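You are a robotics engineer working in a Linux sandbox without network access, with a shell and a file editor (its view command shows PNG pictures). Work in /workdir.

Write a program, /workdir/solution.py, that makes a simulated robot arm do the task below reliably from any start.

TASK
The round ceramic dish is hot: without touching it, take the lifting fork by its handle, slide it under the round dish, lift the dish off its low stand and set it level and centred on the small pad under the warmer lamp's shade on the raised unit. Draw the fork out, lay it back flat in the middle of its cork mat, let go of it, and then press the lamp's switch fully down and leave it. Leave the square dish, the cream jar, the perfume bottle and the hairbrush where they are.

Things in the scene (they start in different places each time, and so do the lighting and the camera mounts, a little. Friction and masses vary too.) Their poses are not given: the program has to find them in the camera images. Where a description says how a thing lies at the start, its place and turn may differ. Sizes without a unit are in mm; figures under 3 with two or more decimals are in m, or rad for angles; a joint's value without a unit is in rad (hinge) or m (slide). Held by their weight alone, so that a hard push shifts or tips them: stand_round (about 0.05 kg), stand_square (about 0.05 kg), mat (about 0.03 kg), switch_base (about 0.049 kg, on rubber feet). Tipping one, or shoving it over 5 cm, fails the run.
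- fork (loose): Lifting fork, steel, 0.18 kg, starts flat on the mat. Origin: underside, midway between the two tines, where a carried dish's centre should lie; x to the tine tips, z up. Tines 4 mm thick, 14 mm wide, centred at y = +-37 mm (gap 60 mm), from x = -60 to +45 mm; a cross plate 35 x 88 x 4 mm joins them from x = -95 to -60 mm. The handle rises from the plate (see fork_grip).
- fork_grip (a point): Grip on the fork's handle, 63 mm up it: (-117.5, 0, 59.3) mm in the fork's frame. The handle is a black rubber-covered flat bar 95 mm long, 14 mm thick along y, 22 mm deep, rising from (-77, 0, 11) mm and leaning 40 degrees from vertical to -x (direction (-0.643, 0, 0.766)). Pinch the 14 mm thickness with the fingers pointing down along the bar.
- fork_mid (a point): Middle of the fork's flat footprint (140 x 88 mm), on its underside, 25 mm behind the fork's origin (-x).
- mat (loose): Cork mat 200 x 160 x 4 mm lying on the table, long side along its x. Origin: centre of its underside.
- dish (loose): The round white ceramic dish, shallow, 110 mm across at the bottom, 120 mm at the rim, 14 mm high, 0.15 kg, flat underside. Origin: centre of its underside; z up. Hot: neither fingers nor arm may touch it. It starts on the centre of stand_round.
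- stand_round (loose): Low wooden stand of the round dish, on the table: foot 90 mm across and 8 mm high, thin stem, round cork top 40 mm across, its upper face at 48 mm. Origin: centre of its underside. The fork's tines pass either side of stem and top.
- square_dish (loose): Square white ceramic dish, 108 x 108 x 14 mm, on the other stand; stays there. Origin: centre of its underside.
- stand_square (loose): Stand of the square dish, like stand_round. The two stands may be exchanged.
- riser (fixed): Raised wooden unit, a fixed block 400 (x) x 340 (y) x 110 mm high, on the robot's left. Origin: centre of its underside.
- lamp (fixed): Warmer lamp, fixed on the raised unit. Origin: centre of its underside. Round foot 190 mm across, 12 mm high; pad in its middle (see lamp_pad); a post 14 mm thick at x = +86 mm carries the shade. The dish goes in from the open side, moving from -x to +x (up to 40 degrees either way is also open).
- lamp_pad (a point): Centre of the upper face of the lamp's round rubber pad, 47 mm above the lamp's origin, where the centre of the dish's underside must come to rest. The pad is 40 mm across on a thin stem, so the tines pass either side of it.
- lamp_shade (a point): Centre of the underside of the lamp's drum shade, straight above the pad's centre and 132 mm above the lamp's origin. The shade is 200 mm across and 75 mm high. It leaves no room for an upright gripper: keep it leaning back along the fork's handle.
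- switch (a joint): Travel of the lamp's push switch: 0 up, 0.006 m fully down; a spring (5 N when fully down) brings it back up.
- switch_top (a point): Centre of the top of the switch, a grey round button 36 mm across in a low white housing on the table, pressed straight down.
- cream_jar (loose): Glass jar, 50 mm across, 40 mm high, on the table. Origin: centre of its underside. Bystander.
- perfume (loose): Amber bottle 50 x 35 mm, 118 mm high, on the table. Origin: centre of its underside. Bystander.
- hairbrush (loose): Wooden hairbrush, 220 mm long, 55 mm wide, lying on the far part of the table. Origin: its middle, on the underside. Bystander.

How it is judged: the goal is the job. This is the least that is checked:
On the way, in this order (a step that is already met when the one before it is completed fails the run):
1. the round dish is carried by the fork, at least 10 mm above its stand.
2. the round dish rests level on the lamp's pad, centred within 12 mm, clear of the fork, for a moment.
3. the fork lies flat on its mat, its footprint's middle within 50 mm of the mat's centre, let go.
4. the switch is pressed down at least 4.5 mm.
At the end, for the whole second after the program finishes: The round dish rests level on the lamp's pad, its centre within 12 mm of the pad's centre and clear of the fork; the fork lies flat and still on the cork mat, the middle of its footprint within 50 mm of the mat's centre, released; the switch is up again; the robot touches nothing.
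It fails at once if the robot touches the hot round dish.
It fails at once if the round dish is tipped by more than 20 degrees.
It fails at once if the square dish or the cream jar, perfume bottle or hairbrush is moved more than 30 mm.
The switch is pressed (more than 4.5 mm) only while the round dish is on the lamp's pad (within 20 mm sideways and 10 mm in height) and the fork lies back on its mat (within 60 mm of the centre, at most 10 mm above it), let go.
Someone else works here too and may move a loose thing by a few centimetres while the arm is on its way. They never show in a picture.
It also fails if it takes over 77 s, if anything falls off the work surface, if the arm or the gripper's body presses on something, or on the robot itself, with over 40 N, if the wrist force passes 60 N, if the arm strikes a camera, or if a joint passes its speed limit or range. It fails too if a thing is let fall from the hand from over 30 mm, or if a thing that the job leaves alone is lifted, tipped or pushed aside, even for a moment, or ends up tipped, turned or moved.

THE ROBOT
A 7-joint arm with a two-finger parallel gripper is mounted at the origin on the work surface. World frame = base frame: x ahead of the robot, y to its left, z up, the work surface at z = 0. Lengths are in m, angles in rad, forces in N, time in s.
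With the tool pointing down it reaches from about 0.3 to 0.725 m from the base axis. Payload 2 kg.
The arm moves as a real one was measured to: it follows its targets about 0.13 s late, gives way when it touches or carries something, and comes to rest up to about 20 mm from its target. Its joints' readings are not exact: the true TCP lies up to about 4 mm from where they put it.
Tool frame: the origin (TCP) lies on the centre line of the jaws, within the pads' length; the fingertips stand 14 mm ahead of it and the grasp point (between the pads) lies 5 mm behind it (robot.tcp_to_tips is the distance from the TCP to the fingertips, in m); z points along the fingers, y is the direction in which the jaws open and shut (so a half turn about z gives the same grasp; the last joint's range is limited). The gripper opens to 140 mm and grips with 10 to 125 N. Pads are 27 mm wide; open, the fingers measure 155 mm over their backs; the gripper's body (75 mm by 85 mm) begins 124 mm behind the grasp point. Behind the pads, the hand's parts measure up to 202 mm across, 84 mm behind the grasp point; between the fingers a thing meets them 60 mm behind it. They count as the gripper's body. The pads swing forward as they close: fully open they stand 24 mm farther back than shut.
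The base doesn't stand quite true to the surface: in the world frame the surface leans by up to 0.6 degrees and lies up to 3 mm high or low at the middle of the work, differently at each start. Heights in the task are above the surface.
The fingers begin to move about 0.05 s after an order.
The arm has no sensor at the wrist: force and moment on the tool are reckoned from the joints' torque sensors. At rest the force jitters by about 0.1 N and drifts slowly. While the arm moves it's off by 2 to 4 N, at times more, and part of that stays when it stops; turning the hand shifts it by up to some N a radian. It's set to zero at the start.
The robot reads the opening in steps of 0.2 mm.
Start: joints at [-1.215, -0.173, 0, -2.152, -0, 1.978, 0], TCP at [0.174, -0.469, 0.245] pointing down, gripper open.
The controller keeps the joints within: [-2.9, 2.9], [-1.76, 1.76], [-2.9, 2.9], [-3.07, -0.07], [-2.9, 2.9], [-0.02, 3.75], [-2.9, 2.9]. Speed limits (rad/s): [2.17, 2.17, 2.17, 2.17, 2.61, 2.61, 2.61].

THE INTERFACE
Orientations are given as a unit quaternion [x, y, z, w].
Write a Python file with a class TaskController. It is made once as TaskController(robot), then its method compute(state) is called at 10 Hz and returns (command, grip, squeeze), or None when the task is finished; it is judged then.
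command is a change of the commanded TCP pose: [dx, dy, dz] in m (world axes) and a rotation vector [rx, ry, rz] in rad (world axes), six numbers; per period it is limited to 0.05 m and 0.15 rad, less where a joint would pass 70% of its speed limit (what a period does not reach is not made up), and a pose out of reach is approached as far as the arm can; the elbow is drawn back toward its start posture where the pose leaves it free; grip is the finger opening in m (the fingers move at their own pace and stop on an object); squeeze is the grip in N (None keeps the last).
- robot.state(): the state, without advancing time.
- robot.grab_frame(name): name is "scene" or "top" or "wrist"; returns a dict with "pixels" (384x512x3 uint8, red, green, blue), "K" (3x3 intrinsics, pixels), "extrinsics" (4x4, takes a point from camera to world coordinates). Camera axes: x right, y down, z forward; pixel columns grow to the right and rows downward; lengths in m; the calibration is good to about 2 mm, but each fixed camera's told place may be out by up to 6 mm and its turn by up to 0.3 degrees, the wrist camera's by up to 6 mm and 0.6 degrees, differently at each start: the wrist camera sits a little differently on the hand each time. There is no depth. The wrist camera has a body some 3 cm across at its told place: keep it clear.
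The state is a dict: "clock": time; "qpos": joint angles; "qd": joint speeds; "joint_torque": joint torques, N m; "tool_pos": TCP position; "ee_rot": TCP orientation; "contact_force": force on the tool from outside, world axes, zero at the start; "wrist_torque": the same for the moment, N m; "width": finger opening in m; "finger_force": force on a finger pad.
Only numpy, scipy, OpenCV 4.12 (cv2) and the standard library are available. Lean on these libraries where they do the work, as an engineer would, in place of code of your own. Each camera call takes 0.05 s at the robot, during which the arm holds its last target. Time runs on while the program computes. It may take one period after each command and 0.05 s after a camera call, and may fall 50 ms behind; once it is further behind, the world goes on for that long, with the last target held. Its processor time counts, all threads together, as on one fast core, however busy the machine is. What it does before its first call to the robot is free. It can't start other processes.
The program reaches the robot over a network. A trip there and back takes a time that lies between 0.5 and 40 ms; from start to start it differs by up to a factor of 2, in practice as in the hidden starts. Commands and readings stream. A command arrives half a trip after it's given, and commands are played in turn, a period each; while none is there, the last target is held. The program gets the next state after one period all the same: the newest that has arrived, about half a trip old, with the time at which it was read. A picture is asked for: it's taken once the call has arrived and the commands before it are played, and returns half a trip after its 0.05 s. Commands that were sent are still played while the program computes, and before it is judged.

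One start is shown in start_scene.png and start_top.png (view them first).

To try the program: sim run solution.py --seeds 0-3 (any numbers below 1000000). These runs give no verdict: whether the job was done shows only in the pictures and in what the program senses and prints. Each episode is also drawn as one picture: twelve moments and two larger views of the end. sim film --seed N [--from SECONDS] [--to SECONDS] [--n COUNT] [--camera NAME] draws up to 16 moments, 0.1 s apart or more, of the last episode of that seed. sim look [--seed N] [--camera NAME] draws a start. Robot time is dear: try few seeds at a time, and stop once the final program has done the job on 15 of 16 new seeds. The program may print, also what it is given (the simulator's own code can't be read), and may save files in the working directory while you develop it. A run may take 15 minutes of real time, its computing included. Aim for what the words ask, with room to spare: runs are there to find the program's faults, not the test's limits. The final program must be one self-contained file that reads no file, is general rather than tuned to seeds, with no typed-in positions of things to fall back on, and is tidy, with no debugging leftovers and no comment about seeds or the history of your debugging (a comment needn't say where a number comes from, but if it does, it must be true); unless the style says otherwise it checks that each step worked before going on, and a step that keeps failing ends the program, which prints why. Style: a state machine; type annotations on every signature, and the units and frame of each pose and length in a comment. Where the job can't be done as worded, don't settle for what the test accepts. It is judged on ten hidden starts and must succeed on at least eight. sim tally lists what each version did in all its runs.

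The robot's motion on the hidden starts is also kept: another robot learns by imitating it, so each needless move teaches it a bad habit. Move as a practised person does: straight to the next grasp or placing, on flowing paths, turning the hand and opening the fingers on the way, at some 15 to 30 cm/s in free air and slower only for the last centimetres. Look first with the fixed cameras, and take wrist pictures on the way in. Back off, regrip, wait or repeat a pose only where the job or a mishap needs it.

View /workdir/start_scene.png

View /workdir/start_top.png

```bash
cd /workdir; ls -la; sim --help; sim run --help; sim look --help; sim film --help; python3 -V; nproc; python3 -c "import matplotlib, PIL"
```

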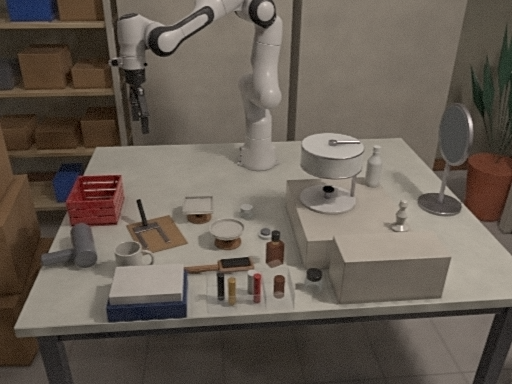

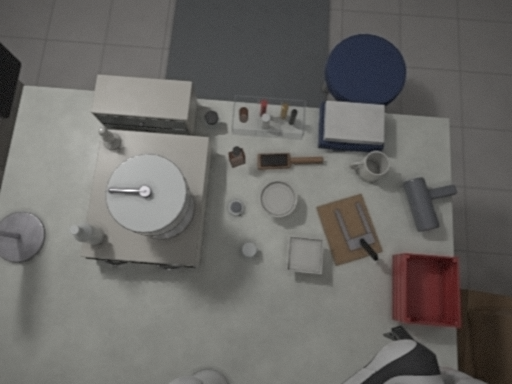

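```text
total 528
drwxr-xr-x  3 agent agent   4096 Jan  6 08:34 .
drwxr-xr-x 23 root  root    4096 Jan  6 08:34 ..
drwxr-xr-x  2 agent agent   4096 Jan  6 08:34 pics
-rw-r--r--  1 agent agent 290832 Jan  1  1970 start_scene.png
-rw-r--r--  1 agent agent 232372 Jan  1  1970 start_top.png
usage: sim [-h] {run,look,film,tally} ...

positional arguments:
  {run,look,film,tally}

options:
  -h, --help            show this help message and exit
usage: sim run [-h] [--seeds SEEDS] [--film] program

positional arguments:
  program

options:
  -h, --help     show this help message and exit
  --seeds SEEDS
  --film
usage: sim look [-h] [--seed SEED] [--camera CAMERA]

options:
  -h, --help       show this help message and exit
  --seed SEED
  --camera CAMERA
usage: sim film [-h] [--seed SEED] [--from START] [--to STOP] [--n N]
                [--camera CAMERA]

options:
  -h, --help       show this help message and exit
  --seed SEED
  --from START
  --to STOP
  --n N
  --camera CAMERA
Python 3.13.15
4
Traceback (most recent call last):
  File "<string>", line 1, in <module>
    import matplotlib, PIL
ModuleNotFoundError: No module named 'matplotlib'
```

```bash
cd /workdir; ls pics; for s in 1 2; do sim look --seed $s; done; sim look --seed 1 --camera wrist; sim look --seed 1 --camera top; ls -la pics; sim tally
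```

```text
picture: /workdir/pics/look_1.png
picture: /workdir/pics/look_2.png
picture: /workdir/pics/look_3.png
picture: /workdir/pics/look_4.png
total 1052
drwxr-xr-x 2 agent agent   4096 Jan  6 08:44 .
drwxr-xr-x 3 agent agent   4096 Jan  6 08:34 ..
-rw-r--r-- 1 agent agent 294804 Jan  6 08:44 look_1.png
-rw-r--r-- 1 agent agent 294131 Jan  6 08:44 look_2.png
-rw-r--r-- 1 agent agent 238736 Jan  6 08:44 look_3.png
-rw-r--r-- 1 agent agent 234992 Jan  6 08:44 look_4.png
no runs yet
```

```bash
cd /workdir; mkdir -p data dev; cat > dev/collect.py <<'E'
import numpy as np, pickle, time, os
class TaskController:
    def __init__(s, robot):
        s.r=robot
    def compute(s, st):
        d={'state':st}
        for n in ('top','scene','wrist'):
            d[n]=[s.r.grab_frame(n) for _ in range(3 if n!='wrist' else 1)]
        print(st, [a for a in dir(s.r) if not a.startswith('_')], s.r.tcp_to_tips, os.getcwd())
        for n in ('top','scene','wrist'): print(n,d[n][0]['K'].round(1).tolist(),d[n][0]['extrinsics'].round(4).tolist(), d[n][0].keys())
        pickle.dump(d,open('/workdir/data/start_%d.pkl'%time.time_ns(),'wb'))
        return None
E
time sim run dev/collect.py --seeds 0-7; ls data pics
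```

View /workdir/pics/look_3.png

```text
seed 0: ran (1.74 s)
  peaks (forces smoothed over 0.04 s; joint_speed as a share of its limit): {'wrist_N': 0.04, 'joint_speed': 0.0}
  printed:
    {'clock': 0.0, 'qpos': array([-1.21500112e+00, -1.72450862e-01,  2.67599871e-05, -2.15177547e+00,
           -4.76712360e-08,  1.97828778e+00,  2.40189979e-06]), 'qd': array([-0.00107316, -0.00050269, -0.0006218 , -0.0002842 ,  0.0002986 ,
            0.00138628,  0.0003483 ]), 'joint_torque': array([ -0.05978771, -25.47101137,  -0.21079329,  24.06860285,
             0.64357874,   2.63055999,  -0.06274685]), 'tool_pos': array([ 0.17413649, -0.46856362,  0.24467581]), 'ee_rot': array([ 8.21084038e-01, -5.70807091e-01, -4.26985036e-04, -2.94010094e-04]), 'contact_force': array([0., 0., 0.]), 'wrist_torque': array([-0.00149639, -0.00096792, -0.0022508 ]), 'finger_force': 0.0, 'width': 0.139957} ['IKError', 'grab_frame', 'state', 'tcp_to_tips'] 0.014 /workdir
    top [[392.1, 0.0, 247.0], [0.0, 392.1, 192.4], [0.0, 0.0, 1.0]] [[-0.0248, -0.9761, 0.2158, 0.3389], [-0.9997, 0.0259, 0.0023, -0.0869], [-0.0078, -0.2156, -0.9764, 1.2766], [0.0, 0.0, 0.0, 1.0]] dict_keys(['pixels', 'K', 'extrinsics'])
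    scene [[490.8, 0.0, 251.9], [0.0, 490.8, 194.4], [0.0, 0.0, 1.0]] [[0.1204, 0.496, -0.8599, 1.959], [0.9927, -0.05, 0.1101, -0.2437], [0.0116, -0.8669, -0.4984, 0.9601], [0.0, 0.0, 0.0, 1.0]] dict_keys(['pixels', 'K', 'extrinsics'])
    wrist [[291.9, 0.0, 247.7], [0.0, 291.9, 193.3], [0.0, 0.0, 1.0]] [[0.9374, 0.3399, 0.0763, 0.1718], [0.3483, -0.914, -0.2081, -0.3909], [-0.001, 0.2216, -0.9751, 0.455], [0.0, 0.0, 0.0, 1.0]] dict_keys(['pixels', 'K', 'extrinsics'])
seed 1: ran (1.8 s)
  peaks (forces smoothed over 0.04 s; joint_speed as a share of its limit): {'wrist_N': 0.04, 'joint_speed': 0.0}
  printed:
    {'clock': 0.0, 'qpos': array([-1.21499970e+00, -1.72445120e-01,  5.02895519e-06, -2.15177343e+00,
            4.00263183e-07,  1.97829178e+00, -7.85642280e-07]), 'qd': array([-0.00096171, -0.00047017,  0.00141519,  0.00063033,  0.0007583 ,
            0.00040389,  0.00059151]), 'joint_torque': array([  0.19673863, -25.54482126,   0.09480496,  24.06661519,
             0.66320852,   2.62785804,  -0.06406044]), 'tool_pos': array([ 0.17412813, -0.46856853,  0.24467426]), 'ee_rot': array([ 8.21079190e-01, -5.70814063e-01, -4.25674737e-04, -2.95627674e-04]), 'contact_force': array([0., 0., 0.]), 'wrist_torque': array([ 0.00222111, -0.0050818 ,  0.0015035 ]), 'finger_force': 0.0, 'width': 0.139957} ['IKError', 'grab_frame', 'state', 'tcp_to_tips'] 0.014 /workdir
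    top [[392.1, 0.0, 247.0], [0.0, 392.1, 192.4], [0.0, 0.0, 1.0]] [[-0.0394, -0.9757, 0.2155, 0.3319], [-0.9992, 0.0404, 0.0002, -0.0685], [-0.0089, -0.2153, -0.9765, 1.297], [0.0, 0.0, 0.0, 1.0]] dict_keys(['pixels', 'K', 'extrinsics'])
    scene [[490.8, 0.0, 251.9], [0.0, 490.8, 194.4], [0.0, 0.0, 1.0]] [[0.1386, 0.4738, -0.8697, 1.9691], [0.9903, -0.0601, 0.1251, -0.2592], [0.007, -0.8786, -0.4775, 0.9087], [0.0, 0.0, 0.0, 1.0]] dict_keys(['pixels', 'K', 'extrinsics'])
    wrist [[291.9, 0.0, 247.7], [0.0, 291.9, 193.3], [0.0, 0.0, 1.0]] [[0.9374, 0.3398, 0.0763, 0.1718], [0.3483, -0.914, -0.2081, -0.3909], [-0.001, 0.2216, -0.9751, 0.455], [0.0, 0.0, 0.0, 1.0]] dict_keys(['pixels', 'K', 'extrinsics'])
seed 2: ran (1.77 s)
  peaks (forces smoothed over 0.04 s; joint_speed as a share of its limit): {'wrist_N': 0.05, 'joint_speed': 0.0}
  printed:
    {'clock': 0.0, 'qpos': array([-1.21499775e+00, -1.72450606e-01,  3.22857027e-05, -2.15177662e+00,
           -1.38666536e-06,  1.97829319e+00,  4.87510614e-07]), 'qd': array([ 6.52156166e-04,  4.18039290e-04,  6.50949381e-04, -7.08100442e-04,
            3.92990495e-04,  1.79921840e-04,  7.49276568e-05]), 'joint_torque': array([ -0.1201913 , -25.45159228,  -0.29366603,  24.07153232,
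             0.64460619,   2.63286025,  -0.07518179]), 'tool_pos': array([ 0.17414065, -0.46856348,  0.24467562]), 'ee_rot': array([ 8.21087251e-01, -5.70802469e-01, -4.25965904e-04, -2.91973594e-04]), 'contact_force': array([0., 0., 0.]), 'wrist_torque': array([ 0.00055938,  0.00291832, -0.00158943]), 'finger_force': 0.0, 'width': 0.139957} ['IKError', 'grab_frame', 'state', 'tcp_to_tips'] 0.014 /workdir
    top [[392.1, 0.0, 247.0], [0.0, 392.1, 192.4], [0.0, 0.0, 1.0]] [[-0.1003, -0.9701, 0.2208, 0.3303], [-0.9949, 0.0988, -0.0178, -0.0613], [-0.0045, -0.2215, -0.9752, 1.2994], [0.0, 0.0, 0.0, 1.0]] dict_keys(['pixels', 'K', 'extrinsics'])
    scene [[490.8, 0.0, 251.9], [0.0, 490.8, 194.4], [0.0, 0.0, 1.0]] [[0.1197, 0.4924, -0.8621, 1.9764], [0.9927, -0.0708, 0.0974, -0.2387], [-0.0131, -0.8675, -0.4973, 0.9451], [0.0, 0.0, 0.0, 1.0]] dict_keys(['pixels', 'K', 'extrinsics'])
    wrist [[291.9, 0.0, 247.7], [0.0, 291.9, 193.3], [0.0, 0.0, 1.0]] [[0.9374, 0.3399, 0.0763, 0.1718], [0.3483, -0.914, -0.2081, -0.3909], [-0.001, 0.2216, -0.9751, 0.455], [0.0, 0.0, 0.0, 1.0]] dict_keys(['pixels', 'K', 'extrinsics'])
seed 3: ran (1.75 s)
  peaks (forces smoothed over 0.04 s; joint_speed as a share of its limit): {'wrist_N': 0.09, 'joint_speed': 0.0}
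  printed:
    {'clock': 0.0, 'qpos': array([-1.21499886e+00, -1.72442678e-01,  5.11109502e-05, -2.15176987e+00,
            2.56618063e-06,  1.97829131e+00,  7.76939196e-07]), 'qd': array([ 1.03094038e-04,  2.60926948e-04,  2.95123008e-04, -9.43339769e-04,
           -2.50136576e-04,  5.22852225e-05,  2.86443638e-04]), 'joint_torque': array([ -0.26453365, -25.64110113,  -0.47438617,  24.02561628,
             0.63597046,   2.62393939,  -0.05960982]), 'tool_pos': array([ 0.17415008, -0.46856154,  0.24467468]), 'ee_rot': array([ 8.21091697e-01, -5.70796073e-01, -4.27108043e-04, -2.93004600e-04]), 'contact_force': array([0., 0., 0.]), 'wrist_torque': array([-0.00147825, -0.00205503, -0.0031425 ]), 'finger_force': 0.0, 'width': 0.139957} ['IKError', 'grab_frame', 'state', 'tcp_to_tips'] 0.014 /workdir
    top [[392.1, 0.0, 247.0], [0.0, 392.1, 192.4], [0.0, 0.0, 1.0]] [[0.0231, -0.9797, 0.1992, 0.3328], [-0.9997, -0.0209, 0.013, -0.0728], [-0.0085, -0.1994, -0.9799, 1.2965], [0.0, 0.0, 0.0, 1.0]] dict_keys(['pixels', 'K', 'extrinsics'])
    scene [[490.8, 0.0, 251.9], [0.0, 490.8, 194.4], [0.0, 0.0, 1.0]] [[0.1212, 0.5026, -0.856, 1.9679], [0.9926, -0.0636, 0.1032, -0.2503], [-0.0026, -0.8622, -0.5066, 0.9567], [0.0, 0.0, 0.0, 1.0]] dict_keys(['pixels', 'K', 'extrinsics'])
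    wrist [[291.9, 0.0, 247.7], [0.0, 291.9, 193.3], [0.0, 0.0, 1.0]] [[0.9374, 0.3399, 0.0763, 0.1718], [0.3483, -0.914, -0.2081, -0.3909], [-0.001, 0.2216, -0.9751, 0.455], [0.0, 0.0, 0.0, 1.0]] dict_keys(['pixels', 'K', 'extrinsics'])
seed 4: ran (1.75 s)
  peaks (forces smoothed over 0.04 s; joint_speed as a share of its limit): {'wrist_N': 0.07, 'joint_speed': 0.0}
  printed:
    {'clock': 0.0, 'qpos': array([-1.21499923e+00, -1.72442516e-01,  7.69931594e-06, -2.15176858e+00,
            6.61627660e-07,  1.97829094e+00, -2.62722302e-06]), 'qd': array([-0.0003635 , -0.00073827, -0.00066934, -0.00016229,  0.00032412,
           -0.00069411, -0.00011261]), 'joint_torque': array([ 1.53636602e-01, -2.56236428e+01,  2.47679123e-02,  2.40447422e+01,
            6.47884433e-01,  2.63500563e+00, -7.93279731e-02]), 'tool_pos': array([ 0.17413013, -0.46856937,  0.24467518]), 'ee_rot': array([ 8.21080573e-01, -5.70812075e-01, -4.25163605e-04, -2.95139013e-04]), 'contact_force': array([0., 0., 0.]), 'wrist_torque': array([ 0.00583693, -0.00419233,  0.0062682 ]), 'finger_force': 0.0, 'width': 0.139957} ['IKError', 'grab_frame', 'state', 'tcp_to_tips'] 0.014 /workdir
    top [[392.1, 0.0, 247.0], [0.0, 392.1, 192.4], [0.0, 0.0, 1.0]] [[0.0846, -0.9722, 0.2184, 0.3299], [-0.9964, -0.0837, 0.0135, -0.0801], [0.0052, -0.2187, -0.9758, 1.3029], [0.0, 0.0, 0.0, 1.0]] dict_keys(['pixels', 'K', 'extrinsics'])
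    scene [[490.8, 0.0, 251.9], [0.0, 490.8, 194.4], [0.0, 0.0, 1.0]] [[0.1233, 0.4731, -0.8724, 1.9804], [0.9923, -0.0688, 0.103, -0.2209], [-0.0113, -0.8783, -0.4779, 0.9403], [0.0, 0.0, 0.0, 1.0]] dict_keys(['pixels', 'K', 'extrinsics'])
    wrist [[291.9, 0.0, 247.7], [0.0, 291.9, 193.3], [0.0, 0.0, 1.0]] [[0.9374, 0.3399, 0.0763, 0.1718], [0.3483, -0.914, -0.2081, -0.3909], [-0.001, 0.2216, -0.9751, 0.455], [0.0, 0.0, 0.0, 1.0]] dict_keys(['pixels', 'K', 'extrinsics'])
seed 5: ran (1.74 s)
  peaks (forces smoothed over 0.04 s; joint_speed as a share of its limit): {'wrist_N': 0.04, 'joint_speed': 0.0}
  printed:
    {'clock': 0.0, 'qpos': array([-1.21499881e+00, -1.72454976e-01,  2.79653502e-05, -2.15178175e+00,
            9.28882899e-07,  1.97828899e+00, -3.05920197e-06]), 'qd': array([-0.00056817, -0.00112373,  0.00039343, -0.00014414,  0.00055983,
           -0.00128511, -0.00053949]), 'joint_torque': array([ -0.0808687 , -25.3981782 ,  -0.24462856,  24.06673334,
             0.63872932,   2.63518904,  -0.05774349]), 'tool_pos': array([ 0.17413772, -0.46856121,  0.24467501]), 'ee_rot': array([ 8.21086483e-01, -5.70803572e-01, -4.27178716e-04, -2.94565193e-04]), 'contact_force': array([0., 0., 0.]), 'wrist_torque': array([-0.00049329,  0.00132038,  0.00211658]), 'finger_force': 0.0, 'width': 0.139957} ['IKError', 'grab_frame', 'state', 'tcp_to_tips'] 0.014 /workdir
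    top [[392.1, 0.0, 247.0], [0.0, 392.1, 192.4], [0.0, 0.0, 1.0]] [[-0.1039, -0.9717, 0.212, 0.3314], [-0.9945, 0.104, -0.0108, -0.0685], [-0.0115, -0.2119, -0.9772, 1.2853], [0.0, 0.0, 0.0, 1.0]] dict_keys(['pixels', 'K', 'extrinsics'])
    scene [[490.8, 0.0, 251.9], [0.0, 490.8, 194.4], [0.0, 0.0, 1.0]] [[0.114, 0.4898, -0.8644, 1.9653], [0.9931, -0.0326, 0.1126, -0.2586], [0.027, -0.8712, -0.4901, 0.9418], [0.0, 0.0, 0.0, 1.0]] dict_keys(['pixels', 'K', 'extrinsics'])
    wrist [[291.9, 0.0, 247.7], [0.0, 291.9, 193.3], [0.0, 0.0, 1.0]] [[0.9374, 0.3399, 0.0763, 0.1718], [0.3483, -0.914, -0.2081, -0.3909], [-0.001, 0.2216, -0.9751, 0.455], [0.0, 0.0, 0.0, 1.0]] dict_keys(['pixels', 'K', 'extrinsics'])
seed 6: ran (1.75 s)
  peaks (forces smoothed over 0.04 s; joint_speed as a share of its limit): {'wrist_N': 0.04, 'joint_speed': 0.0}
  printed:
    {'clock': 0.0, 'qpos': array([-1.21500149e+00, -1.72449361e-01,  7.36665421e-06, -2.15177507e+00,
           -1.80211601e-06,  1.97829289e+00, -3.27924781e-07]), 'qd': array([ 5.45488919e-05, -4.25983911e-04, -3.47377346e-04,  1.64211305e-04,
            1.19910280e-04, -3.95477206e-04,  2.04434870e-04]), 'joint_torque': array([  0.15875894, -25.49442566,   0.03081205,  24.06407812,
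             0.64155062,   2.63437395,  -0.07204118]), 'tool_pos': array([ 0.17412779, -0.46856872,  0.2446757 ]), 'ee_rot': array([ 8.21079457e-01, -5.70813681e-01, -4.24846218e-04, -2.93576037e-04]), 'contact_force': array([0., 0., 0.]), 'wrist_torque': array([0.00256792, 0.00093449, 0.00119102]), 'finger_force': 0.0, 'width': 0.139957} ['IKError', 'grab_frame', 'state', 'tcp_to_tips'] 0.014 /workdir
    top [[392.1, 0.0, 247.0], [0.0, 392.1, 192.4], [0.0, 0.0, 1.0]] [[0.0248, -0.9808, 0.1933, 0.3675], [-0.9997, -0.0251, 0.0005, -0.0857], [0.0044, -0.1932, -0.9811, 1.2924], [0.0, 0.0, 0.0, 1.0]] dict_keys(['pixels', 'K', 'extrinsics'])
    scene [[490.8, 0.0, 251.9], [0.0, 490.8, 194.4], [0.0, 0.0, 1.0]] [[0.1289, 0.4873, -0.8636, 1.9672], [0.9917, -0.0602, 0.114, -0.2458], [0.0036, -0.8711, -0.491, 0.9434], [0.0, 0.0, 0.0, 1.0]] dict_keys(['pixels', 'K', 'extrinsics'])
    wrist [[291.9, 0.0, 247.7], [0.0, 291.9, 193.3], [0.0, 0.0, 1.0]] [[0.9374, 0.3399, 0.0763, 0.1718], [0.3483, -0.914, -0.2081, -0.3909], [-0.001, 0.2216, -0.9751, 0.455], [0.0, 0.0, 0.0, 1.0]] dict_keys(['pixels', 'K', 'extrinsics'])
seed 7: ran (1.81 s)
  peaks (forces smoothed over 0.04 s; joint_speed as a share of its limit): {'wrist_N': 0.05, 'joint_speed': 0.0}
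  printed:
    {'clock': 0.0, 'qpos': array([-1.21500087e+00, -1.72450841e-01,  4.13156168e-05, -2.15178033e+00,
            7.70884689e-07,  1.97828937e+00, -4.58315720e-07]), 'qd': array([ 4.48641982e-05,  3.23833527e-05,  7.18175639e-04, -4.11060845e-04,
            3.51550444e-04, -1.56614830e-04, -1.30347760e-04]), 'joint_torque': array([ -0.17792451, -25.45659461,  -0.39777417,  24.0848133 ,
             0.63484839,   2.61967987,  -0.0612031 ]), 'tool_pos': array([ 0.17414281, -0.46855969,  0.24467365]), 'ee_rot': array([ 8.21088924e-01, -5.70800060e-01, -4.28838025e-04, -2.94231110e-04]), 'contact_force': array([0., 0., 0.]), 'wrist_torque': array([-0.00313459,  0.00209919,  0.00568684]), 'finger_force': 0.0, 'width': 0.139957} ['IKError', 'grab_frame', 'state', 'tcp_to_tips'] 0.014 /workdir
    top [[392.1, 0.0, 247.0], [0.0, 392.1, 192.4], [0.0, 0.0, 1.0]] [[0.1053, -0.9668, 0.2328, 0.312], [-0.9944, -0.1023, 0.0249, -0.0891], [-0.0003, -0.2342, -0.9722, 1.2791], [0.0, 0.0, 0.0, 1.0]] dict_keys(['pixels', 'K', 'extrinsics'])
    scene [[490.8, 0.0, 251.9], [0.0, 490.8, 194.4], [0.0, 0.0, 1.0]] [[0.1401, 0.4823, -0.8647, 1.9487], [0.99, -0.0816, 0.1148, -0.263], [-0.0152, -0.8722, -0.489, 0.9259], [0.0, 0.0, 0.0, 1.0]] dict_keys(['pixels', 'K', 'extrinsics'])
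    wrist [[291.9, 0.0, 247.7], [0.0, 291.9, 193.3], [0.0, 0.0, 1.0]] [[0.9374, 0.3399, 0.0763, 0.1718], [0.3483, -0.914, -0.2081, -0.3909], [-0.001, 0.2216, -0.9751, 0.455], [0.0, 0.0, 0.0, 1.0]] dict_keys(['pixels', 'K', 'extrinsics'])
8 run
data:
start_1799225111769655160.pkl
start_1799225112051739522.pkl
start_1799225112456915871.pkl
start_1799225112653122982.pkl
start_1799225116275941253.pkl
start_1799225116656435275.pkl
start_1799225117721145777.pkl
start_1799225117896442562.pkl

pics:
look_1.png
look_2.png
look_3.png
look_4.png

real	0m10.522s
user	0m0.028s
sys	0m0.000s
```

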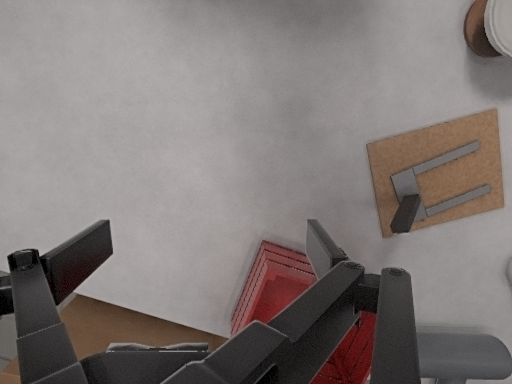

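```bash
cd /workdir; cat > dev/ren.py <<'E'
import pickle,glob,os,numpy as np,cv2
from scipy.spatial.transform import Rotation as R
xs=[0.3389,0.3319,0.3303,0.3328,0.3299,0.3314,0.3675,0.312]
for f in glob.glob('data/start_*.pkl'):
    d=pickle.load(open(f,'rb')); x=d['top'][0]['extrinsics'][0,3]
    os.rename(f,'data/s%d.pkl'%np.argmin(abs(np.array(xs)-x)))
def rect(fr,img,z,x0=0.15,x1=0.95,y0=-0.55,y1=0.55,res=0.0015):
    E=np.linalg.inv(fr['extrinsics']);P=fr['K']@E[:3]
    A=np.array([[0,-res,x1],[-res,0,y1],[0,0,z],[0,0,1]])
    return cv2.warpPerspective(img,P@A,(int((y1-y0)/res),int((x1-x0)/res)),flags=cv2.WARP_INVERSE_MAP|cv2.INTER_CUBIC)
o=[]
for s in range(8):
    d=pickle.load(open(f'data/s{s}.pkl','rb'))
    im=np.mean([f['pixels'] for f in d['top']],0).astype(np.uint8)
    r=rect(d['top'][0],im,0.0)
    for x in np.arange(.2,.95,.1): cv2.putText(r,'%.1f'%x,(0,int((.95-x)/.0015)),0,.4,(255,255,0))
    for y in np.arange(-.5,.55,.1): cv2.putText(r,'|%.1f'%y,(int((.55-y)/.0015),525),0,.4,(255,255,0))
    o.append(r)
cv2.imwrite('pics/a.png',np.vstack([np.hstack(o[0:2]),np.hstack(o[2:4])])[...,::-1])
cv2.imwrite('pics/b.png',np.vstack([np.hstack(o[4:6]),np.hstack(o[6:8])])[...,::-1])
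o=[]
for s in range(8):
    d=pickle.load(open(f'data/s{s}.pkl','rb'))
    im=np.mean([f['pixels'] for f in d['scene']],0).astype(np.uint8)
    o.append(cv2.resize(im[110:300,70:420],None,fx=2.2,fy=2.2,interpolation=cv2.INTER_CUBIC))
cv2.imwrite('pics/c.png',np.vstack([np.hstack(o[i:i+2]) for i in (0,2,4,6)])[...,::-1])
st=d['state'];T=np.eye(4);T[:3,:3]=R.from_quat(st['ee_rot']).as_matrix();T[:3,3]=st['tool_pos']
print(T.round(4));print((np.linalg.inv(T)@d['wrist'][0]['extrinsics']).round(4))
E
python3 dev/ren.py
```

View /workdir/pics/a.png

View /workdir/pics/b.png

View /workdir/pics/c.png

```text
[[ 3.484e-01 -9.374e-01 -4.000e-04  1.741e-01]
 [-9.374e-01 -3.484e-01  1.000e-03 -4.686e-01]
 [-1.000e-03  0.000e+00 -1.000e+00  2.447e-01]
 [ 0.000e+00  0.000e+00  0.000e+00  1.000e+00]]
[[ 0.000e+00  9.749e-01  2.226e-01 -7.380e-02]
 [-1.000e+00 -2.000e-04  1.000e-03 -2.480e-02]
 [ 1.000e-03 -2.226e-01  9.749e-01 -2.102e-01]
 [ 0.000e+00  0.000e+00  0.000e+00  1.000e+00]]
```

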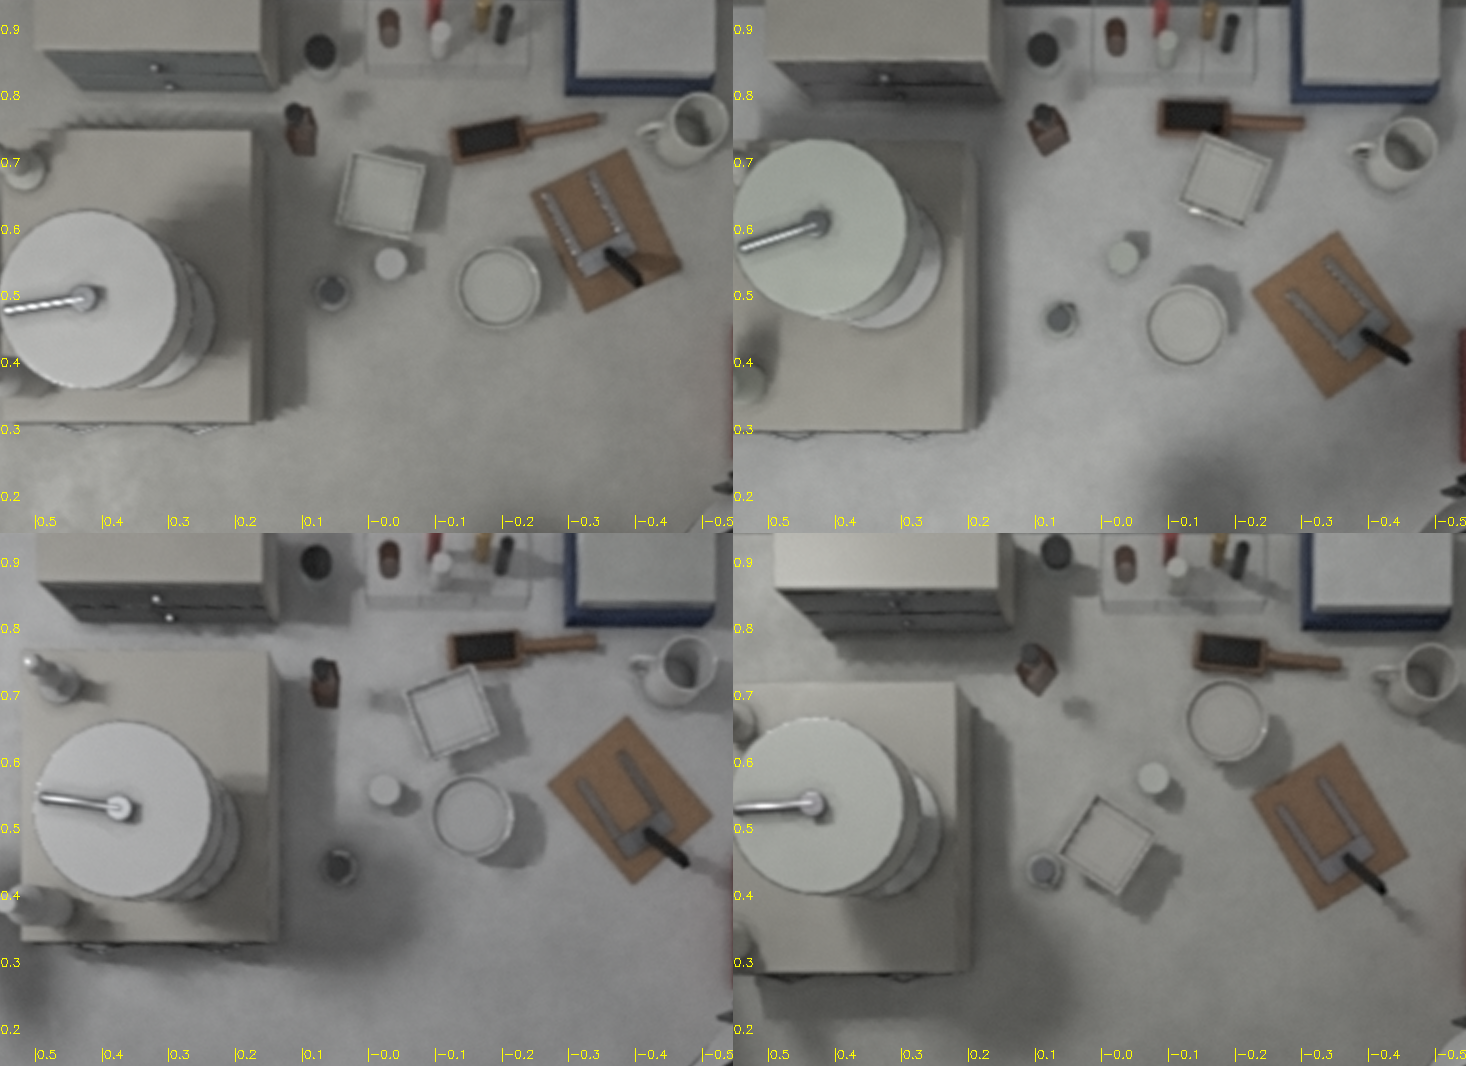

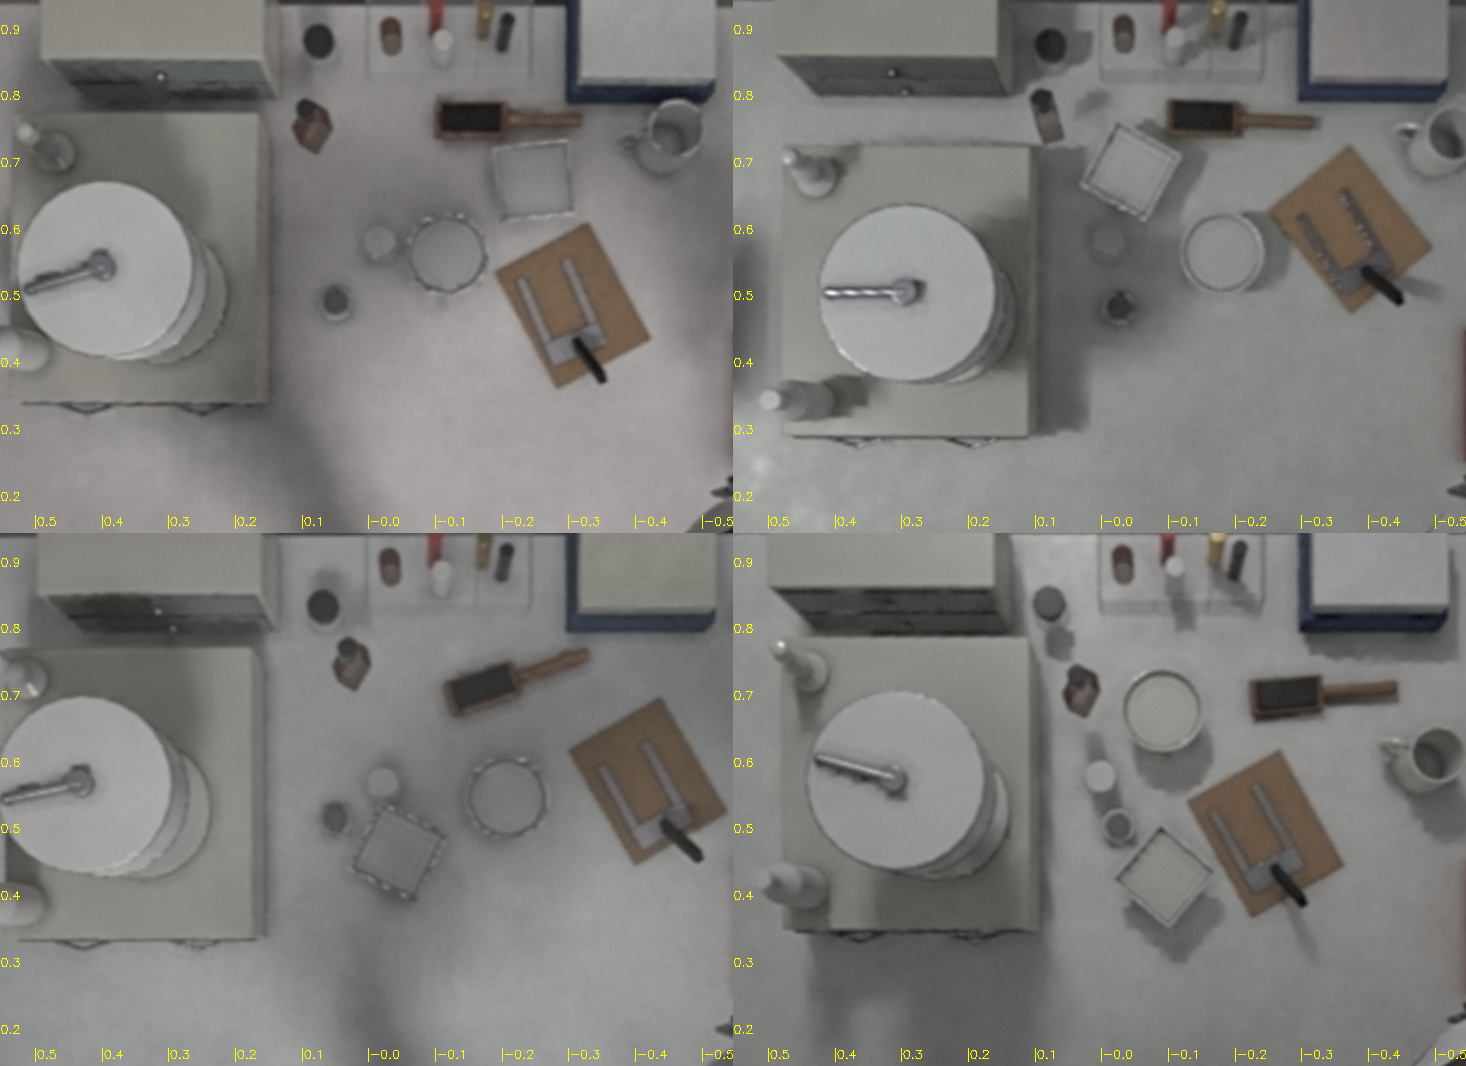

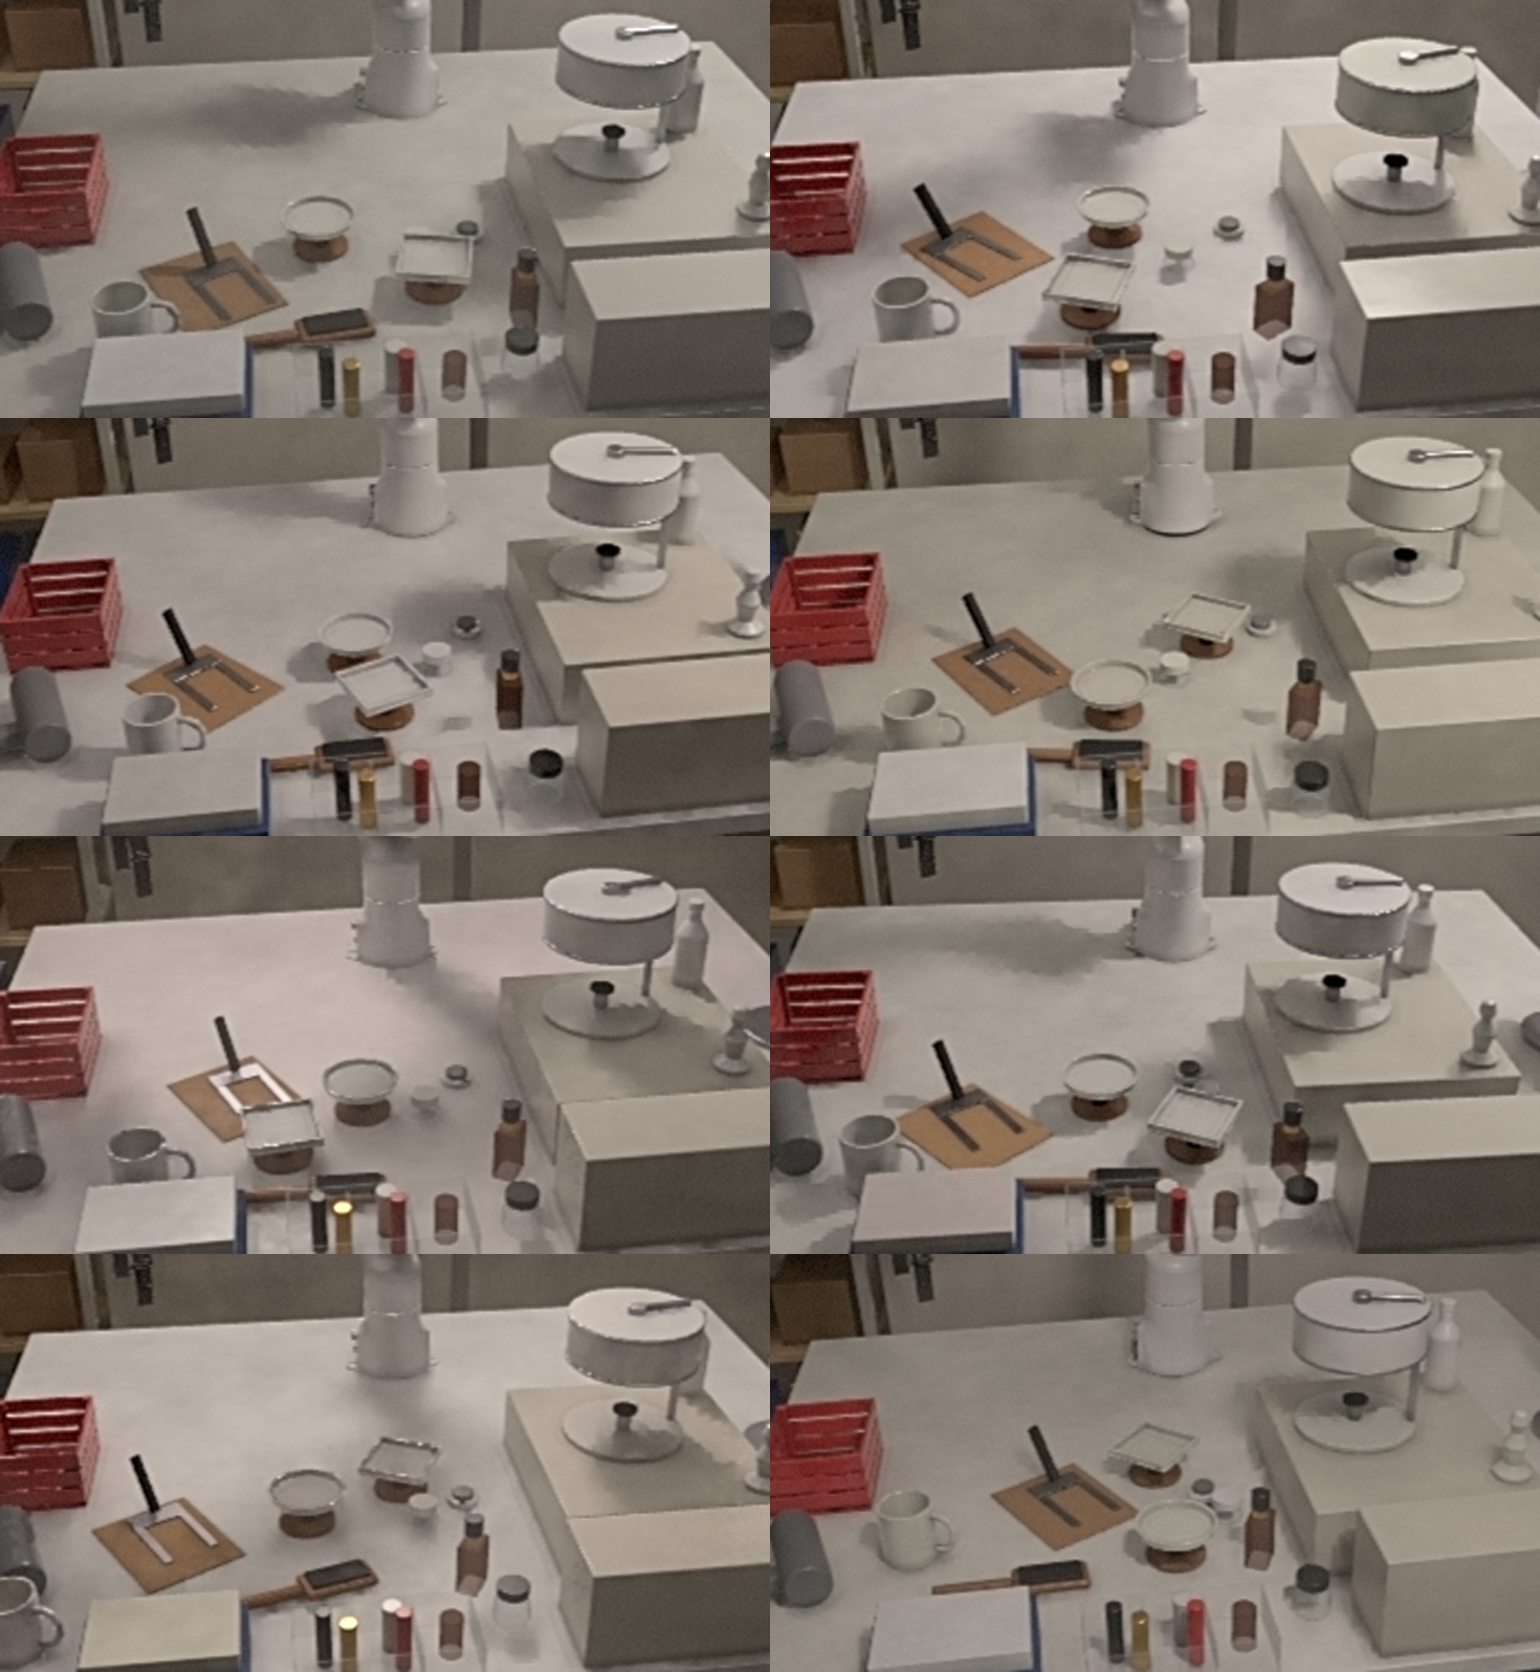

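```bash
cd /workdir; cat > dev/collect.py <<'E'
import numpy as np, pickle, time, os
class TaskController:
    def __init__(s, robot):
        s.r=robot
    def compute(s, st):
        d={'state':st}
        for n in ('top','scene','wrist'):
            d[n]=[s.r.grab_frame(n) for _ in range(2 if n!='wrist' else 1)]
        k=time.time_ns(); print('FILE',k)
        pickle.dump(d,open('/workdir/data/start_%d.pkl'%k,'wb'))
        return None
E
sim run dev/collect.py --seeds 8-23 | awk '/^seed/{s=$2; sub(":","",s)} /FILE/{system("mv data/start_" $2 ".pkl data/s" s ".pkl")}'; ls data
cat > dev/v.py <<'E'
import pickle,numpy as np,cv2
o=[]
for s in range(12):
    d=pickle.load(open(f'data/s{s}.pkl','rb'))
    o.append(d['wrist'][0]['pixels'])
cv2.imwrite('pics/a.png',np.vstack([np.hstack(o[i:i+3]) for i in (0,3,6,9)])[...,::-1])
print(np.std(d['top'][0]['pixels'].astype(float)-d['top'][1]['pixels'])/1.414)
E
python3 dev/v.py
```

View /workdir/pics/a.png

```text
s0.pkl
s1.pkl
s10.pkl
s11.pkl
s12.pkl
s13.pkl
s14.pkl
s15.pkl
s16.pkl
s17.pkl
s18.pkl
s19.pkl
s2.pkl
s20.pkl
s21.pkl
s22.pkl
s23.pkl
s3.pkl
s4.pkl
s5.pkl
s6.pkl
s7.pkl
s8.pkl
s9.pkl
1.6309788467270587
```

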